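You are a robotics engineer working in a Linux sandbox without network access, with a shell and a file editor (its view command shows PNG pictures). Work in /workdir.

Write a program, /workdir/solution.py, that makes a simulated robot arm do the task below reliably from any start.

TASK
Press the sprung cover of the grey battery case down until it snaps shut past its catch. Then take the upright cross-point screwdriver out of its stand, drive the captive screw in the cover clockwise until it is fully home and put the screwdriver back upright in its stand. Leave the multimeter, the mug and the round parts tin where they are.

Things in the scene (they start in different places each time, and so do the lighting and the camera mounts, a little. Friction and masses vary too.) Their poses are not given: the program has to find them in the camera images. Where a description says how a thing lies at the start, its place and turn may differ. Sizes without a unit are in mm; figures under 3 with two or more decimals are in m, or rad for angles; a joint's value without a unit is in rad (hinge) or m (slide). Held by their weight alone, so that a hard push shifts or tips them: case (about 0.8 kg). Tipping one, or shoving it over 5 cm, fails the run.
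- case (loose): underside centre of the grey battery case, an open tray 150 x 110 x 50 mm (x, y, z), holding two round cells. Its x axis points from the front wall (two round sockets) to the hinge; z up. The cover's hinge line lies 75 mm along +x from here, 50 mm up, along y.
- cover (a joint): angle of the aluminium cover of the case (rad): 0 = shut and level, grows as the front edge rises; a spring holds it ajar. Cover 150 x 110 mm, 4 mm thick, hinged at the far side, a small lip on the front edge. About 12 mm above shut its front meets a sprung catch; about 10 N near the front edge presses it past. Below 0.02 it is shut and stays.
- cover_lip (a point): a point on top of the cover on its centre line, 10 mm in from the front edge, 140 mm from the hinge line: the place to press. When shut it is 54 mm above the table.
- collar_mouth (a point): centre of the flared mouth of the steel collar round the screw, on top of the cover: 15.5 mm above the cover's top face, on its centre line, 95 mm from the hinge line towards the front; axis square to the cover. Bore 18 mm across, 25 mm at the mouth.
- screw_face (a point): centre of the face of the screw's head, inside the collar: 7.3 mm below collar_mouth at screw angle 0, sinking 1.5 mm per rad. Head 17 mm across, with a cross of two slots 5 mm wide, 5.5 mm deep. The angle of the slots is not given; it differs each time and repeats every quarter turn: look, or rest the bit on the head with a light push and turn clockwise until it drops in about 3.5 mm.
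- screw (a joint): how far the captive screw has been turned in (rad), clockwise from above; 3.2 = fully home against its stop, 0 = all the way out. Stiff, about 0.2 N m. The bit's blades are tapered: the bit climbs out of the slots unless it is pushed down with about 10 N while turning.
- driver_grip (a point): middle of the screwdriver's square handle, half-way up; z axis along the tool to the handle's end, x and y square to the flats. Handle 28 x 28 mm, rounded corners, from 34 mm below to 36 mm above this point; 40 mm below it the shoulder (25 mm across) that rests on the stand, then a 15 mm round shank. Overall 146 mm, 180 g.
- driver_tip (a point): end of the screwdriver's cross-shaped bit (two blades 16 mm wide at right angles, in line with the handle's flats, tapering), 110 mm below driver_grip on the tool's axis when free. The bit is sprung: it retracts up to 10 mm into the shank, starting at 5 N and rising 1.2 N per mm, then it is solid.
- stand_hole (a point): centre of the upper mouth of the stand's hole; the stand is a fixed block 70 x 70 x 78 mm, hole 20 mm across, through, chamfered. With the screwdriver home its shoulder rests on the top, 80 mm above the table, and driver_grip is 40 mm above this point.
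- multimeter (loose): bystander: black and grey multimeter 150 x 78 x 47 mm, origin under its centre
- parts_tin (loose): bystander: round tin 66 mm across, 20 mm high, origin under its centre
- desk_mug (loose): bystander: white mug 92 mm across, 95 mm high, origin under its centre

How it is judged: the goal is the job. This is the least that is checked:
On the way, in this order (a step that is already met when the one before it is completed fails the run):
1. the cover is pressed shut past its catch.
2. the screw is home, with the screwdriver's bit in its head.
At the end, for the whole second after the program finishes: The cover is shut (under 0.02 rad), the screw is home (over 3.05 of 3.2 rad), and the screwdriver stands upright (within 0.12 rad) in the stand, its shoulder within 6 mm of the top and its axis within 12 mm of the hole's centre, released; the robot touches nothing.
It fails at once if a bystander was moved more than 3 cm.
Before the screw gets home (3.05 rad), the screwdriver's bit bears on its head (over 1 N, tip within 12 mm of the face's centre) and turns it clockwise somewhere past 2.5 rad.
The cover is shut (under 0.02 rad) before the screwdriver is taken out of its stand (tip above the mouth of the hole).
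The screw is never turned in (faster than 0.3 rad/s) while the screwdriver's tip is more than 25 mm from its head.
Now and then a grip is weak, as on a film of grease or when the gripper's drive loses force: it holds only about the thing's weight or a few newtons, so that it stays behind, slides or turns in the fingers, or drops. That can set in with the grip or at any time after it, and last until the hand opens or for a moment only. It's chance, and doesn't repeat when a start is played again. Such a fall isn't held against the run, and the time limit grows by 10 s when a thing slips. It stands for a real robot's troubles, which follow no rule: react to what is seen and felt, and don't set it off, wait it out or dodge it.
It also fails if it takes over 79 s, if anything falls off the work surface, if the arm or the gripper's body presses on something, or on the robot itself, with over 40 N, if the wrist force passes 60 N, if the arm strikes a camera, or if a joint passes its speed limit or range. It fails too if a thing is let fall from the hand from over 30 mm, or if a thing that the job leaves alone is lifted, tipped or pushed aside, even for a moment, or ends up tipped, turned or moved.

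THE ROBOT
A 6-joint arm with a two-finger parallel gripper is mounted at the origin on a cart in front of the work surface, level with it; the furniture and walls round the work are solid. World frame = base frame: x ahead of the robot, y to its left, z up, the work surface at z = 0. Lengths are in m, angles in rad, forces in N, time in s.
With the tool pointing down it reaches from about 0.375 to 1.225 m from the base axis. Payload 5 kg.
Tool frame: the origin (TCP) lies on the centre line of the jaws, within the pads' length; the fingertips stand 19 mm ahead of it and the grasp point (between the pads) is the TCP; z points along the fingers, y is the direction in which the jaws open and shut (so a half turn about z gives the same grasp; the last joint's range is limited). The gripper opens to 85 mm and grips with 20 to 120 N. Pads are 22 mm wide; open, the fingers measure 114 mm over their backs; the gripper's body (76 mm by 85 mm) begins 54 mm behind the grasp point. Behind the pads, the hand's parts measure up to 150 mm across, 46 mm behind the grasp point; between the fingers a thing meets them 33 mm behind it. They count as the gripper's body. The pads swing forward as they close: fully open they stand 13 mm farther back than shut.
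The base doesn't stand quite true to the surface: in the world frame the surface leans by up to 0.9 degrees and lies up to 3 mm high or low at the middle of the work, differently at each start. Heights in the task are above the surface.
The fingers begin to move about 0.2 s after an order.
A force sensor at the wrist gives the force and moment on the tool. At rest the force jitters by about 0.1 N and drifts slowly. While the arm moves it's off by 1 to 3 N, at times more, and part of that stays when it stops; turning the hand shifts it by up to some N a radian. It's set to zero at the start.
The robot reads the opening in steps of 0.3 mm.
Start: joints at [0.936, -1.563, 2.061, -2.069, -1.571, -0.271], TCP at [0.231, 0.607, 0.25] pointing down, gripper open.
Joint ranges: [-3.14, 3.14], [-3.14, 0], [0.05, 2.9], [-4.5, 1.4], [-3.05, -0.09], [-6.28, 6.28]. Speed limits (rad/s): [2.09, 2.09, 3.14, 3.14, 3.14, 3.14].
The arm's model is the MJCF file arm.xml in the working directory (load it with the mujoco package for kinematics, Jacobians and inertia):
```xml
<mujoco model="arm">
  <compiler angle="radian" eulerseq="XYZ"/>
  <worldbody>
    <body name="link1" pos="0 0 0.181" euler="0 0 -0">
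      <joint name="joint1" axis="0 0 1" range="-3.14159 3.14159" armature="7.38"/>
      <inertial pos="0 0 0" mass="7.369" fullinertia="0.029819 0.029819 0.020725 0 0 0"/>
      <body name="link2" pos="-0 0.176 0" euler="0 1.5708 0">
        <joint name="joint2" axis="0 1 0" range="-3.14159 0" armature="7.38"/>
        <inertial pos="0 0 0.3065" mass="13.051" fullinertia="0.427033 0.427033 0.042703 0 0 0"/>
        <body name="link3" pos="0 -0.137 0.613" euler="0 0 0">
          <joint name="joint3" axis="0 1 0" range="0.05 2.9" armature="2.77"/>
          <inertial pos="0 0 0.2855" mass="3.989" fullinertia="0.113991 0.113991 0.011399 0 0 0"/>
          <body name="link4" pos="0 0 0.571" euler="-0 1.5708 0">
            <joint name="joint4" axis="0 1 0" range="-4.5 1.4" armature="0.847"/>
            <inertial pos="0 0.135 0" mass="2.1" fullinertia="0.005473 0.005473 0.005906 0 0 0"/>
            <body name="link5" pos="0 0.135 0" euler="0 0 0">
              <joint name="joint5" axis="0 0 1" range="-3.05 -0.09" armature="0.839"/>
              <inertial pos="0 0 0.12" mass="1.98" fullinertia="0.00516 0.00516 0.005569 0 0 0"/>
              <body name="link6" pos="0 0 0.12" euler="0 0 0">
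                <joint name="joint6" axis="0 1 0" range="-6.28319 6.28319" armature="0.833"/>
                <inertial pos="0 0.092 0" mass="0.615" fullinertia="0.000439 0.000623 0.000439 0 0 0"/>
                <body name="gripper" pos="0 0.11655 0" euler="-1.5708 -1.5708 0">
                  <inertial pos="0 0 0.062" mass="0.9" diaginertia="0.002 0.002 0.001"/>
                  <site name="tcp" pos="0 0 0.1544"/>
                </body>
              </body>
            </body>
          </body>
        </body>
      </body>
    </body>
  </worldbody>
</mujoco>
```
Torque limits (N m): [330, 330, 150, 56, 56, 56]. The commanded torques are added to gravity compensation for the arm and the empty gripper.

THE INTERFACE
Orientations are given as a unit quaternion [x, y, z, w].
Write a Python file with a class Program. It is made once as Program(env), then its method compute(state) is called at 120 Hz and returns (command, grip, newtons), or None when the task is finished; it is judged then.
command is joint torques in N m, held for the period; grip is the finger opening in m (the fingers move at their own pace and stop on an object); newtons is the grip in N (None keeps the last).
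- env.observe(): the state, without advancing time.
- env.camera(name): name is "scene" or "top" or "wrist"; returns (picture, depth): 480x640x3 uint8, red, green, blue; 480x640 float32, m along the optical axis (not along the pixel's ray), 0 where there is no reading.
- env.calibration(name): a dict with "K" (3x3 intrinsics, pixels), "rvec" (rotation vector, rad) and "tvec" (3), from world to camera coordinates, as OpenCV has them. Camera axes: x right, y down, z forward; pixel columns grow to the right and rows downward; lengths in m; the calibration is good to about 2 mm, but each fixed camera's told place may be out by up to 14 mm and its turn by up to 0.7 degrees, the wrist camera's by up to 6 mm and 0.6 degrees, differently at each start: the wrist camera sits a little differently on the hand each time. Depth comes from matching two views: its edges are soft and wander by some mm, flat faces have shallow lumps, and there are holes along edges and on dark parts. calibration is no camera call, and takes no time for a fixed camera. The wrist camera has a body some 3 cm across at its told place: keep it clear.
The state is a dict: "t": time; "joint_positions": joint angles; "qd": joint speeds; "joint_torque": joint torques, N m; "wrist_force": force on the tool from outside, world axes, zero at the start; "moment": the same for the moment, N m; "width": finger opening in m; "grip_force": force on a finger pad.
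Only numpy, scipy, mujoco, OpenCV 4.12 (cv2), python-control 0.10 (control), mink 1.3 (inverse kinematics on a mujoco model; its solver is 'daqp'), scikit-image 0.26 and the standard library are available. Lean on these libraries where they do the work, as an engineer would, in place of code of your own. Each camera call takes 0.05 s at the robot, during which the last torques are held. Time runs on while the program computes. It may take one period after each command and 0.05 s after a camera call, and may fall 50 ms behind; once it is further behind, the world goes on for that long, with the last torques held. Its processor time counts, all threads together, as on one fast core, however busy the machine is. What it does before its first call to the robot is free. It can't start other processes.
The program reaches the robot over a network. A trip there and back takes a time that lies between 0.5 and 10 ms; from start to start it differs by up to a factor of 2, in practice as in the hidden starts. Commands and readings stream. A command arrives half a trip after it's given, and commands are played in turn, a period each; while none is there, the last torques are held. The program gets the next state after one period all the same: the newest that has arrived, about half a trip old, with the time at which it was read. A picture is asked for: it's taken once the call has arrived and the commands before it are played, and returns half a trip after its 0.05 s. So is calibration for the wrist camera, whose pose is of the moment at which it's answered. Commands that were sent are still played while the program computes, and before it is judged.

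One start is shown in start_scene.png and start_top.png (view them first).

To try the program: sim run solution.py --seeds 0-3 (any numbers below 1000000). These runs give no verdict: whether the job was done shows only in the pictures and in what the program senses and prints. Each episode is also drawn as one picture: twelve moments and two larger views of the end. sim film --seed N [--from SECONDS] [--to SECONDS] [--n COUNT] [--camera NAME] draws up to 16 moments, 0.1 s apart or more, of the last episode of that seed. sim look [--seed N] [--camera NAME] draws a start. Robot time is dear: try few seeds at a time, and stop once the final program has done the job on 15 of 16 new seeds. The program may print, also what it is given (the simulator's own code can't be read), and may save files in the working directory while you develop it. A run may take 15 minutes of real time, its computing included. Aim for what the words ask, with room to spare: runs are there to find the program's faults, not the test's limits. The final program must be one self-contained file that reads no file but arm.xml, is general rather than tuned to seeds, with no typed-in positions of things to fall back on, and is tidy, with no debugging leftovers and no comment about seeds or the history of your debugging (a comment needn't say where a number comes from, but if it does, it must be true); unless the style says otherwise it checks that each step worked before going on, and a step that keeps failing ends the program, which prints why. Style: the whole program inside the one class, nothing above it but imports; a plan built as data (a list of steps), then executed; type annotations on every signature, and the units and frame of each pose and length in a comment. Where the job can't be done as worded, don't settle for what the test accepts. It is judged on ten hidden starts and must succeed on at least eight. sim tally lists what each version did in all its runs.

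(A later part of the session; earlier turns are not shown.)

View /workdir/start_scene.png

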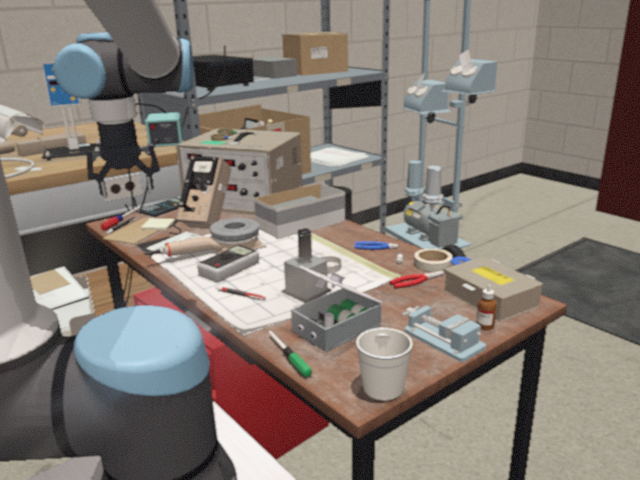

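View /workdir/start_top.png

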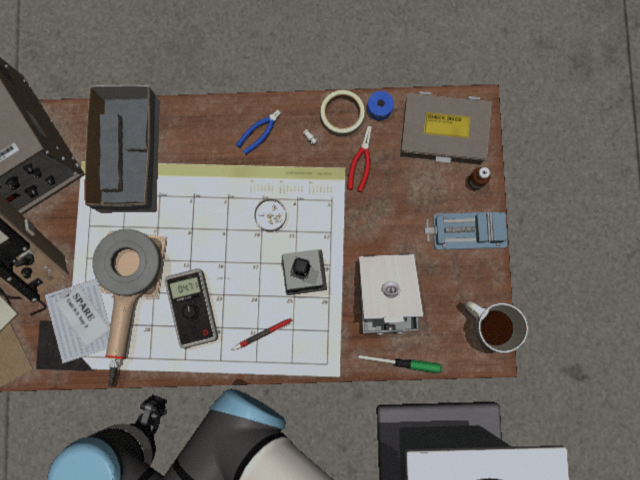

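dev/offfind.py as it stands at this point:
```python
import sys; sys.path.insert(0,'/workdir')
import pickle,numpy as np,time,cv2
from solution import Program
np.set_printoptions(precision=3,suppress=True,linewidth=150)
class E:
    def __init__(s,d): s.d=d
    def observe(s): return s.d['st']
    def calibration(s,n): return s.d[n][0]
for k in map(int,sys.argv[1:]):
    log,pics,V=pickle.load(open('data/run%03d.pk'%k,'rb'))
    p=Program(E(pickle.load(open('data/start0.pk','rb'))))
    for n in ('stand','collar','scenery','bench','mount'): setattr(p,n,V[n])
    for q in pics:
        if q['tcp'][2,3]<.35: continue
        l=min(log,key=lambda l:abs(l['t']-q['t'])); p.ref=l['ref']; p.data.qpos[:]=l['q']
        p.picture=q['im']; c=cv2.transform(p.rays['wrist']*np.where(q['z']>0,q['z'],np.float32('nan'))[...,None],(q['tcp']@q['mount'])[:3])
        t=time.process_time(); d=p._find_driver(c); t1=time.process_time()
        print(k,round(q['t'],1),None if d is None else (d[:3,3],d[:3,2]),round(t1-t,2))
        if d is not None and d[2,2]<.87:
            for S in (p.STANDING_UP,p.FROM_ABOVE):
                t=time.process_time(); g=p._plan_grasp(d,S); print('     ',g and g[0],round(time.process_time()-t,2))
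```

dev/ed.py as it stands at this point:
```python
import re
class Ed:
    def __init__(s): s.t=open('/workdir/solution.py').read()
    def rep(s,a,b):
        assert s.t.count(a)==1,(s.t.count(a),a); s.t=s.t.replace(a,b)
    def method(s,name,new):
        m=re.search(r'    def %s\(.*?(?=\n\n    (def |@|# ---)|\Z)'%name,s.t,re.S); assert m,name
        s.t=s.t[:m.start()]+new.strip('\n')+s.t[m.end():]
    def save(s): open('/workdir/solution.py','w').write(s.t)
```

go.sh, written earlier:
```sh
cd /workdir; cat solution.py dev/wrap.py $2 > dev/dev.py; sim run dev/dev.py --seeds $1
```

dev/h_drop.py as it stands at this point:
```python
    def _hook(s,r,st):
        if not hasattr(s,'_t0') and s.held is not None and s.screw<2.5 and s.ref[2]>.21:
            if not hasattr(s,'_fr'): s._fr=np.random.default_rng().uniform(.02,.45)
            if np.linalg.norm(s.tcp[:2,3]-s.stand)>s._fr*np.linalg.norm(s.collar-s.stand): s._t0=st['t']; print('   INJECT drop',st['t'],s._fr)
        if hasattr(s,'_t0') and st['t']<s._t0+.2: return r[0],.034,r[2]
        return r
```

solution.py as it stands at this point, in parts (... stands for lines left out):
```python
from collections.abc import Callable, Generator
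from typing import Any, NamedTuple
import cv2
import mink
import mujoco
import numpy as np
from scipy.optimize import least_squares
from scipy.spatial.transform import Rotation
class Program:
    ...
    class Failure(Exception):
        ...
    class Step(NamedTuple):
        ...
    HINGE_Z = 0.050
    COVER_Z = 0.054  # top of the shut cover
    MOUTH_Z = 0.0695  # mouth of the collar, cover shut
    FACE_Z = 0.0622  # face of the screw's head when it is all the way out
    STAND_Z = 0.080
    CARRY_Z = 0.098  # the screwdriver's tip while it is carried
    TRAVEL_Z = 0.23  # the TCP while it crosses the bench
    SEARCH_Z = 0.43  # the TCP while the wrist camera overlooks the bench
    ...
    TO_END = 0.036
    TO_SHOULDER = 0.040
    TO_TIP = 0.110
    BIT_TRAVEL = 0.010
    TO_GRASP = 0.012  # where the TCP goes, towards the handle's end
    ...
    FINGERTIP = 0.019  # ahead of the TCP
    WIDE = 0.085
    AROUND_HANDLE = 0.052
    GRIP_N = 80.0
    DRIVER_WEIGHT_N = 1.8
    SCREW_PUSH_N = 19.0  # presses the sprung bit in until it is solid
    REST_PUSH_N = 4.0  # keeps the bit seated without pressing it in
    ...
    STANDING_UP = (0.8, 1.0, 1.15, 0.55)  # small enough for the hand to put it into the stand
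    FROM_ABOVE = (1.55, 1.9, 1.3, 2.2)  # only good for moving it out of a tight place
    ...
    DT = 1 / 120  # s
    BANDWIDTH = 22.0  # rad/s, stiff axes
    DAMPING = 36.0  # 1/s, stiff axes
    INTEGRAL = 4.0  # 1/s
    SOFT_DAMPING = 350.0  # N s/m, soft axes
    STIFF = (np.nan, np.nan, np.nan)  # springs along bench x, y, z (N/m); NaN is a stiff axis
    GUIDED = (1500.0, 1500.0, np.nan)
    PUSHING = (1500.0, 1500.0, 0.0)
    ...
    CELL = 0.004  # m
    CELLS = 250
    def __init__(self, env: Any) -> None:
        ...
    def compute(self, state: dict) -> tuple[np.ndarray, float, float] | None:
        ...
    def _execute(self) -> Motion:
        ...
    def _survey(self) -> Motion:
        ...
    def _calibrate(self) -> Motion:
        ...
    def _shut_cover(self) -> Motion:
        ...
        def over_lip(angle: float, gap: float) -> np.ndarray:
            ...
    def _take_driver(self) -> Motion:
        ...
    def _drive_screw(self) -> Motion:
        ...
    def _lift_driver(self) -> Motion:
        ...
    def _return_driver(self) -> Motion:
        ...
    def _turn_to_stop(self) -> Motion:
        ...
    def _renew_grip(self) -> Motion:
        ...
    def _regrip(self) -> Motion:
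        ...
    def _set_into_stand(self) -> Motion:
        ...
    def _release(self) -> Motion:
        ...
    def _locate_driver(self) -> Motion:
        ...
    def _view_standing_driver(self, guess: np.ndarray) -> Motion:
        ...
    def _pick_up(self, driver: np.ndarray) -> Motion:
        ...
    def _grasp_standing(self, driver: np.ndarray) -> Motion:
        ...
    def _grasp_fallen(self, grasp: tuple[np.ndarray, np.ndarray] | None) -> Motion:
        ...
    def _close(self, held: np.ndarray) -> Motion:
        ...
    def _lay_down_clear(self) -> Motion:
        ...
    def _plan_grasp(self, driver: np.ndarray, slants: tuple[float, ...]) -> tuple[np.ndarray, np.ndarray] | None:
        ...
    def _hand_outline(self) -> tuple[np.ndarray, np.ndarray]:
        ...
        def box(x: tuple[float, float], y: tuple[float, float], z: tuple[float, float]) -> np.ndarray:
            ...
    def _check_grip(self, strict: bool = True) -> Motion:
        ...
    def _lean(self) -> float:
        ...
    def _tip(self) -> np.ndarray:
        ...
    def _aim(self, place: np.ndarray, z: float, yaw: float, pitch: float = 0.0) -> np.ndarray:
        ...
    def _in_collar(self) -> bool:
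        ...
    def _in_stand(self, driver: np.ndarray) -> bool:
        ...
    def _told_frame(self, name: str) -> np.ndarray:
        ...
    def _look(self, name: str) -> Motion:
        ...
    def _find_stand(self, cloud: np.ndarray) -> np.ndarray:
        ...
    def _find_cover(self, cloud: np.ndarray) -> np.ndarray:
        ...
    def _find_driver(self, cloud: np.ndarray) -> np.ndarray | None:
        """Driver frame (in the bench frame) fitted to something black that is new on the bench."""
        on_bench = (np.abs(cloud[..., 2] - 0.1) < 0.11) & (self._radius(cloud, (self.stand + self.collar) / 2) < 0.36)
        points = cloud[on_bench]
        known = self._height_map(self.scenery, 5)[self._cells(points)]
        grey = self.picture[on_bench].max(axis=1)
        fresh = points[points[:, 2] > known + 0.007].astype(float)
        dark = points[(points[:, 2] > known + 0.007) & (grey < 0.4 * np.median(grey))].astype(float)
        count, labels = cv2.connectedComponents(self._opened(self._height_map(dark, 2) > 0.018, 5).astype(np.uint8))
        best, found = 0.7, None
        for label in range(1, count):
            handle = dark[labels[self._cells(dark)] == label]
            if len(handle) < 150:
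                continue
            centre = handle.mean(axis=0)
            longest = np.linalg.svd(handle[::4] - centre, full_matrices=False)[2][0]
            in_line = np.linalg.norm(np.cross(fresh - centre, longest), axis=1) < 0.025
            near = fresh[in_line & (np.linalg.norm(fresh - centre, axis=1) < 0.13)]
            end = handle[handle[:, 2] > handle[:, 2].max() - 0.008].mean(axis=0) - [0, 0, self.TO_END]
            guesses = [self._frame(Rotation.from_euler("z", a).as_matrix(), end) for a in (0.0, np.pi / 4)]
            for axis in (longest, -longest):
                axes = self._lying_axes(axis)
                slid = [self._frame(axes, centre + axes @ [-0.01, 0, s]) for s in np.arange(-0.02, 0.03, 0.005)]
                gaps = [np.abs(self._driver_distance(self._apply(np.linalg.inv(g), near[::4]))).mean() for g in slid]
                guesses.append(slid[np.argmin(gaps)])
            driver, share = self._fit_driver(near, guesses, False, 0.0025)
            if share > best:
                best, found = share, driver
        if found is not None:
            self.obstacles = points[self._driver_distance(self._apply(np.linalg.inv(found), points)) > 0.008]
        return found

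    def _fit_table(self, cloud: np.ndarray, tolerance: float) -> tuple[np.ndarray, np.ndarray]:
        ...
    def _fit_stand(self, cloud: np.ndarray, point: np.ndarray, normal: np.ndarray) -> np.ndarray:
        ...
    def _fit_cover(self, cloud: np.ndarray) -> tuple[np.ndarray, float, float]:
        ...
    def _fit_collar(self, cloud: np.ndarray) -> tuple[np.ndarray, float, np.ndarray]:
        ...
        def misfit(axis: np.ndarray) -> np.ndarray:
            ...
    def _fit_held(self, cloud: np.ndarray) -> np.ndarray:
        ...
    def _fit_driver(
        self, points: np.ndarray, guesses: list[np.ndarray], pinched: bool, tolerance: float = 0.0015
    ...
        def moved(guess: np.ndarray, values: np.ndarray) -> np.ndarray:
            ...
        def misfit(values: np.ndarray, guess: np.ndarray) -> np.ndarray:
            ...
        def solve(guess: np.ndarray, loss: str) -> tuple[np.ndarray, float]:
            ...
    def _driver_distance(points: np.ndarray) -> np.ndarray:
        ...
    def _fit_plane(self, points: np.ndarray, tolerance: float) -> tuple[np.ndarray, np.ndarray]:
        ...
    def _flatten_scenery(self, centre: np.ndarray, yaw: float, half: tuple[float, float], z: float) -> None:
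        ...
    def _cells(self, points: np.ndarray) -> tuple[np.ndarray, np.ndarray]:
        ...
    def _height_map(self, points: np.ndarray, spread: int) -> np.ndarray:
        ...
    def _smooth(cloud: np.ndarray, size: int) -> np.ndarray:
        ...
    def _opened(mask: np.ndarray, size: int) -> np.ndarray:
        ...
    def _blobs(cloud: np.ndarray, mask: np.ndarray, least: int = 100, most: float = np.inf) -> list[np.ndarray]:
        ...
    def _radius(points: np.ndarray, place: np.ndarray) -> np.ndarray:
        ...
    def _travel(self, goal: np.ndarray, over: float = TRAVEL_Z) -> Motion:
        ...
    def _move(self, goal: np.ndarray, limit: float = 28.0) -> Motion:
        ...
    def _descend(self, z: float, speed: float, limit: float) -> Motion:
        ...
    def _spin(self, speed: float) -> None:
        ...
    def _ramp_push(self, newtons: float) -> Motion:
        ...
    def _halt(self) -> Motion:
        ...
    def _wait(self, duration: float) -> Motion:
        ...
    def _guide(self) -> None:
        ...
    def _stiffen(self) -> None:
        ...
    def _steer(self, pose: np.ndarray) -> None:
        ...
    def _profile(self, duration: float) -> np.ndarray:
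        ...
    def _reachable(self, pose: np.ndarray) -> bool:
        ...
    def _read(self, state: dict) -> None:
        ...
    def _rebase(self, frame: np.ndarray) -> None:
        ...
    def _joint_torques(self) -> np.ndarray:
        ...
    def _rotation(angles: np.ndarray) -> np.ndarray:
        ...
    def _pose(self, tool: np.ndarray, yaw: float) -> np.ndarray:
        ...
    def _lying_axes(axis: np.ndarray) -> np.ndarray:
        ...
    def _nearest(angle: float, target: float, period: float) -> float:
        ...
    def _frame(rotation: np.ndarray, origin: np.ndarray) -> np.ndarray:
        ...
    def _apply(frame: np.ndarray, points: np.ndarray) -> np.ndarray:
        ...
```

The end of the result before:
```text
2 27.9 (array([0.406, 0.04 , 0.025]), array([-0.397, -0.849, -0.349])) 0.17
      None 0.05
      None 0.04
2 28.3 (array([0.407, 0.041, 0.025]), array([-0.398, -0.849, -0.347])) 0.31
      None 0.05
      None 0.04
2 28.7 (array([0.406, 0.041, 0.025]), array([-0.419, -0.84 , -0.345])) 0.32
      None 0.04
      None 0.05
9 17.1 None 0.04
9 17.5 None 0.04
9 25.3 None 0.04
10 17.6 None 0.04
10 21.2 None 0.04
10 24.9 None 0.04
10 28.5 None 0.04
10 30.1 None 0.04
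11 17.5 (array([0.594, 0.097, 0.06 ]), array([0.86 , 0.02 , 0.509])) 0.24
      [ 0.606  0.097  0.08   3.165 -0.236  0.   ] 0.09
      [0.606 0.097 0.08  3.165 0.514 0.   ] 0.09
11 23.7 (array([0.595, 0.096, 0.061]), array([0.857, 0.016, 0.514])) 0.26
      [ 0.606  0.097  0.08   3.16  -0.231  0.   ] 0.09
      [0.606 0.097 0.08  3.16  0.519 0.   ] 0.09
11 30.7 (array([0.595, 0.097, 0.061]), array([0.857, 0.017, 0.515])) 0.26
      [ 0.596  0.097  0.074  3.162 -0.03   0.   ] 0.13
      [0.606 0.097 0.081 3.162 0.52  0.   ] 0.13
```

```bash
cd /workdir; cat >> dev/offfind.py <<'E'
        if q is [x for x in pics if x['tcp'][2,3]>.35][0] and k in (2,9):
            import matplotlib; matplotlib.use('agg'); import matplotlib.pyplot as plt
            on=(np.abs(c[...,2]-.1)<.11); g=q['im'].max(2); m=p._radius(c,[.41,.04] if k==2 else [.436,.022])<.012; print('grey',np.median(g[on]),np.percentile(g[m],[10,50,90]))
            if k==2: f,ax=plt.subplots(2,3,figsize=(18,12))
            r=int(k==9); pts=c[on]; kn=p._height_map(p.scenery,5); H=p._height_map(pts,1); i,j=p._cells(np.array([[.42,.04]])); sl=np.s_[i[0]-30:i[0]+30,j[0]-30:j[0]+30]
            ax[r,0].imshow(kn[sl],vmax=.1,vmin=0); ax[r,1].imshow(H[sl],vmax=.1,vmin=0); ax[r,2].imshow(p._height_map(p.obstacles,3)[sl],vmax=.1,vmin=0); plt.savefig('m.png',dpi=80)
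E
python dev/offfind.py 2 9 | grep grey
```

View /workdir/m.png

```text
grey 120.0 [13.  14.  17.6]
grey 124.0 [24. 26. 27.]
```

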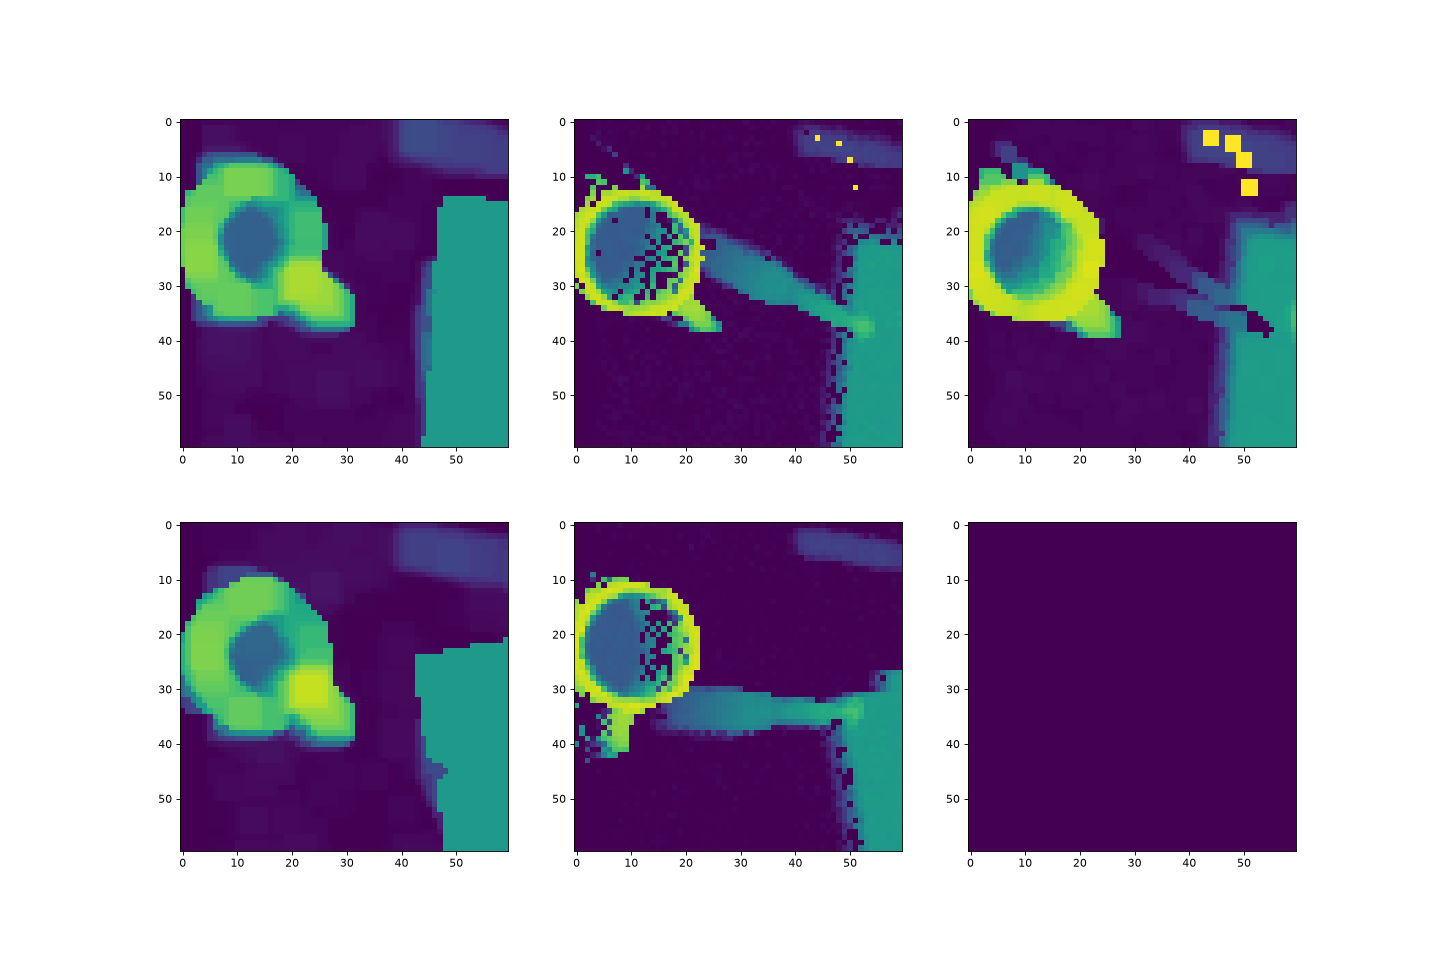

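```bash
cd /workdir; cat > dev/e4.py <<'E'
from ed import Ed
e=Ed()
e.rep("""            self.obstacles = points[self._driver_distance(self._apply(np.linalg.inv(found), points)) > 0.008]
""","""            # Soft edges leave readings in mid-air; they differ from the median of their neighbours.
            z = np.nan_to_num(cloud[..., 2])
            sound = (np.abs(z - cv2.medianBlur(z, 5)) < 0.004)[on_bench]
            points = points[sound]
            self.obstacles = points[self._driver_distance(self._apply(np.linalg.inv(found), points)) > 0.008]
""".replace("""            # Soft edges leave readings in mid-air; they differ from the median of their neighbours.
            z = np.nan_to_num(cloud[..., 2])
            sound = (np.abs(z - cv2.medianBlur(z, 5)) < 0.004)[on_bench]
            points = points[sound]
""","""            # Soft edges leave readings in mid-air, where the height jumps from pixel to pixel.
            jump = cv2.morphologyEx(self._smooth(cloud, 3)[..., 2], cv2.MORPH_GRADIENT, np.ones((3, 3), np.uint8))
            points = points[jump[on_bench] < 0.04]
"""))
e.save()
E
python dev/e4.py; python dev/offfind.py 2 | head -4
cat > dev/h_drop2.py <<'E'
    def _move(s,goal,limit=28.):
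        if not hasattr(s,'_t0') and s.held is not None and np.linalg.norm(goal[:2]-s.ref[:2])>.08 and (s.screw>2.5)==BACK:
            fr=np.random.default_rng().uniform(.3,.7)
            yield from super()._move(s.ref+fr*(goal-s.ref)); s._t0=s.state['t']; print('   INJECT drop',s._t0,fr)
            yield from s._wait(.2)
        yield from super()._move(goal,limit)
    def _hook(s,r,st):
        if hasattr(s,'_t0') and st['t']<s._t0+.3: return r[0],.031,r[2]
        return r
BACK=False
E
sed 's/BACK=False/BACK=True/' dev/h_drop2.py > dev/h_drop3.py
sh dev/go.sh 10-11 dev/h_drop2.py | grep -v "collar \["; sh dev/go.sh 12-13 dev/h_drop3.py | grep -v "collar \["
```

```text
2 27.9 (array([0.406, 0.04 , 0.025]), array([-0.397, -0.849, -0.349])) 0.25
      None 0.05
      None 0.06
grey 120.0 [13.  14.  17.6]
seed 10: ran (56.39 s, 0.3 s of it while the program computed)
  peaks (forces smoothed over 0.04 s; joint_speed as a share of its limit): {'wrist_N': 24.33, 'joint_speed': 0.77}
  printed:
    /workdir/data/run012.pk
      0.1 s  done: find the case and the stand
      4.6 s  done: calibrate the wrist's sensors
     11.0 s  done: shut the cover
       fit 11.9 free 3742 [540.4688 352.3556 119.0693] [-0.      0.0032  1.    ] 0.93 20ms
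       fit 13.7 held 1695 [ 0.6125  0.     11.9236] [-0.008  0.    -1.   ] 0.95 11ms
       fit 14.5 held 1862 [ 0.5729  0.     11.984 ] [ 0.0046  0.     -1.    ] 0.95 12ms
     14.5 s  done: take the screwdriver
       INJECT drop 15.1 0.4908843698939743
     15.7 s  could not drive the screw home: the screwdriver has left the fingers
       fit 17.6 free 1785 [382.3345 254.311   14.1461] [-0.8762 -0.4819  0.0115] 0.94 75ms
       fit 24.2 held 3343 [-10.4284  -0.       7.6286] [-0.916  -0.     -0.4013] 0.87 8ms
       fit 27.8 held 3279 [-9.9707 -0.      7.8308] [-0.9164 -0.     -0.4003] 0.88 8ms
       fit 29.8 held 1787 [-10.7058  -0.       7.3988] [-0.917  -0.     -0.3989] 0.96 6ms
       fit 35.7 free 3621 [540.4837 349.4398 119.1268] [ 0.0041 -0.0127  0.9999] 0.93 32ms
       fit 37.7 held 1704 [-0.0036  0.     12.0705] [-0.0062  0.     -1.    ] 0.97 13ms
       fit 38.4 held 1835 [-0.0141  0.     12.0863] [-0.0002  0.     -1.    ] 0.96 8ms
       fit 39.4 held 1858 [-0.0159  0.     12.1053] [-0.0019  0.     -1.    ] 0.94 8ms
       fit 41.4 held 1689 [-0.0351  0.     12.0841] [-0.0026  0.     -1.    ] 0.96 8ms
             the screw stopped at 0.31 N m, reckoned 3.81 rad in
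       fit 47.4 held 1777 [ 0.0279  0.     12.0993] [-0.0027  0.     -1.    ] 0.98 8ms
     47.4 s  done: drive the screw home
       fit 47.8 held 1830 [ 0.063   0.     12.1674] [-0.0048  0.     -1.    ] 0.98 8ms
       fit 48.4 held 1905 [ 0.0612  0.     12.1156] [-0.0015  0.     -1.    ] 0.96 8ms
     48.4 s  done: lift the bit out
       fit 49.4 held 1892 [-0.0098  0.     12.1227] [-0.0022  0.     -1.    ] 0.96 12ms
       fit 51.5 held 1715 [ 0.1495  0.     12.1726] [-0.0087  0.     -1.    ] 0.97 8ms
       fit 54.9 free 3826 [540.4134 350.6704 119.032 ] [ 0.0008 -0.009   1.    ] 0.93 32ms
     54.9 s  done: put the screwdriver back
seed 11: ran (58.53 s, 0.3 s of it while the program computed)
  peaks (forces smoothed over 0.04 s; joint_speed as a share of its limit): {'wrist_N': 23.03, 'joint_speed': 0.8}
  printed:
    /workdir/data/run013.pk
      0.1 s  done: find the case and the stand
      4.2 s  done: calibrate the wrist's sensors
     10.7 s  done: shut the cover
       fit 11.9 free 3667 [471.5766 422.3896 119.0465] [-0.012   0.008   0.9999] 0.95 24ms
       fit 13.5 held 1797 [ 0.5208  0.     11.9726] [-0.0006  0.     -1.    ] 0.98 12ms
       fit 14.3 held 1868 [ 0.4347  0.     12.0142] [ 0.0019  0.     -1.    ] 0.96 4ms
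     14.3 s  done: take the screwdriver
       INJECT drop 15.0167 0.4460427570313097
     15.6 s  could not drive the screw home: the screwdriver has left the fingers
       fit 17.2 free 1315 [600.7491 273.8608  15.2284] [ 0.9653 -0.2612  0.0074] 0.93 71ms
       fit 23.9 held 2795 [ 0.8407  0.     16.4662] [-0.719 -0.    -0.695] 0.92 12ms
       fit 28.7 held 2851 [ 0.8256  0.     16.3072] [-0.7207 -0.     -0.6932] 0.92 8ms
       fit 30.8 held 1980 [ 0.9349  0.     16.3771] [-0.7213 -0.     -0.6927] 0.97 4ms
       fit 35.8 free 3754 [473.5299 419.5486 119.0541] [-0.0026 -0.0054  1.    ] 0.96 32ms
       fit 37.8 held 1725 [ 0.0597  0.     12.0108] [-0.0026  0.     -1.    ] 0.97 8ms
       fit 38.6 held 2010 [-0.0117  0.     12.1404] [ 0.0012  0.     -1.    ] 0.94 8ms
       fit 40.1 held 1962 [ 0.0342  0.     11.9941] [ 0.0005  0.     -1.    ] 0.93 4ms
       fit 42.0 held 1844 [ 0.0458  0.     12.0373] [ 0.0008  0.     -1.    ] 0.96 8ms
             the screw stopped at 0.29 N m, reckoned 3.54 rad in
       fit 48.0 held 1926 [ 0.1579  0.     12.0055] [-0.0013  0.     -1.    ] 0.97 4ms
     48.0 s  done: drive the screw home
       fit 48.4 held 1944 [ 0.1231  0.     12.0232] [-0.001  0.    -1.   ] 0.98 8ms
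       fit 48.9 held 1952 [ 0.1283  0.     12.0095] [-0.0006  0.     -1.    ] 0.96 12ms
     48.9 s  done: lift the bit out
       fit 50.5 held 1990 [ 0.105   0.     12.0934] [ 0.0013  0.     -1.    ] 0.96 8ms
       fit 52.6 held 1702 [ 0.1092  0.     12.0575] [ 0.0002  0.     -1.    ] 0.97 10ms
       fit 57.0 free 4036 [472.8559 420.0418 119.0597] [-0.0031 -0.0073  1.    ] 0.93 26ms
     57.0 s  done: put the screwdriver back
seed 10 drawn, picture: /workdir/pics/film_22_10.png
seed 11 drawn, picture: /workdir/pics/film_22_11.png
2 run
seed 12: ran (47.38 s, 0.25 s of it while the program computed)
  peaks (forces smoothed over 0.04 s; joint_speed as a share of its limit): {'wrist_N': 22.53, 'joint_speed': 0.79}
  printed:
    /workdir/data/run014.pk
      0.1 s  done: find the case and the stand
      4.4 s  done: calibrate the wrist's sensors
     11.5 s  done: shut the cover
       fit 12.7 free 3854 [544.0476 455.6527 119.2289] [0.006  0.0054 1.    ] 0.93 24ms
       fit 14.4 held 1916 [ 0.1613  0.     11.718 ] [-0.0034  0.     -1.    ] 0.97 8ms
       fit 15.2 held 2016 [ 0.2156  0.     11.7307] [-0.0021  0.     -1.    ] 0.95 12ms
     15.2 s  done: take the screwdriver
       fit 16.8 held 2032 [ 0.1263  0.     11.6823] [-0.0005  0.     -1.    ] 0.95 12ms
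       fit 18.7 held 1923 [ 0.2142  0.     11.7274] [-0.0034  0.     -1.    ] 0.97 12ms
             the screw stopped at 0.30 N m, reckoned 3.61 rad in
       fit 25.4 held 1984 [ 0.1096  0.     11.6771] [-0.0029  0.     -1.    ] 0.97 8ms
     25.4 s  done: drive the screw home
       fit 25.8 held 1939 [ 0.082   0.     11.6254] [-0.0017  0.     -1.    ] 0.98 8ms
       fit 26.4 held 2057 [ 0.1452  0.     11.6839] [-0.0009  0.     -1.    ] 0.94 8ms
     26.4 s  done: lift the bit out
       INJECT drop 27.1333 0.4389160554922225
     27.7 s  could not put the screwdriver back: the screwdriver has left the fingers
       fit 29.1 free 1378 [371.1098 318.3317  14.8153] [-0.9969 -0.0769  0.0134] 0.94 80ms
       fit 35.9 held 3071 [ 0.2508  0.     14.8877] [-0.7242 -0.     -0.6896] 0.94 12ms
       fit 38.8 held 3131 [ 0.514   0.     14.9719] [-0.7228 -0.     -0.6911] 0.93 8ms
       fit 40.9 held 2117 [ 0.6548  0.     15.1096] [-0.7261 -0.     -0.6876] 0.96 12ms
       fit 45.9 free 4063 [543.8907 453.0485 119.0771] [0.0026 0.0001 1.    ] 0.94 20ms
     45.9 s  done: put the screwdriver back
seed 13: ran (36.66 s, 0.22 s of it while the program computed)
  peaks (forces smoothed over 0.04 s; joint_speed as a share of its limit): {'wrist_N': 23.88, 'joint_speed': 0.72}
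  printed:
    /workdir/data/run015.pk
      0.1 s  done: find the case and the stand
      4.7 s  done: calibrate the wrist's sensors
     11.7 s  done: shut the cover
       fit 12.8 free 4173 [582.2895 387.7758 118.9969] [0.0034 0.0078 1.    ] 0.91 32ms
       fit 14.3 held 1894 [ 0.3122  0.     12.0351] [-0.0028  0.     -1.    ] 0.97 14ms
       fit 15.1 held 2108 [ 0.2133  0.     12.0112] [ 0.0041  0.     -1.    ] 0.95 8ms
     15.1 s  done: take the screwdriver
       fit 16.4 held 2086 [ 0.2544  0.     11.9805] [ 0.0021  0.     -1.    ] 0.95 12ms
       fit 18.3 held 2098 [0.289  0.     7.6444] [ 0.0001  0.     -1.    ] 0.97 12ms
     18.3 s  could not drive the screw home: the grip is weak (the screwdriver moved 4 mm and 0.00 rad)
       fit 19.6 held 2074 [0.2267 0.     7.6243] [ 0.001  0.    -1.   ] 0.97 13ms
       fit 20.4 held 2129 [0.2255 0.     7.3731] [ 0.0029  0.     -1.    ] 0.97 8ms
       fit 21.5 held 2134 [0.2105 0.     7.3605] [-0.0006  0.     -1.    ] 0.97 12ms
             the screw stopped at 0.30 N m, reckoned 3.49 rad in
       fit 26.4 held 2136 [0.2186 0.     7.4004] [ 0.004  0.    -1.   ] 0.98 12ms
     26.4 s  done: drive the screw home
       fit 26.8 held 2171 [0.2142 0.     7.4653] [ 0.0052  0.     -1.    ] 0.97 8ms
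       fit 27.4 held 2249 [0.2012 0.     7.4351] [ 0.0053  0.     -1.    ] 0.96 10ms
     27.4 s  done: lift the bit out
       INJECT drop 28.1833 0.6349716861207546
     28.8 s  could not put the screwdriver back: the screwdriver has left the fingers
       fit 30.2 free 680 [649.2674 271.9599  15.3124] [ 0.9205 -0.3908 -0.0012] 0.98 64ms
     30.2 s  could not put the screwdriver back: there is no room for the hand at the fallen screwdriver
       fit 30.6 free 689 [640.6858 299.5962  14.1146] [-0.4045 -0.9122  0.0648] 0.64 52ms
     32.1 s  could not put the screwdriver back: the screwdriver is nowhere to be seen
       fit 33.6 free 717 [624.803  255.9691  14.7445] [-0.2521 -0.9669 -0.0379] 0.62 48ms
     35.1 s  could not put the screwdriver back: the screwdriver is nowhere to be seen
    Giving up: could not put the screwdriver back in 4 tries.
seed 12 drawn, picture: /workdir/pics/film_24_12.png
seed 13 drawn, picture: /workdir/pics/film_24_13.png
2 run
```

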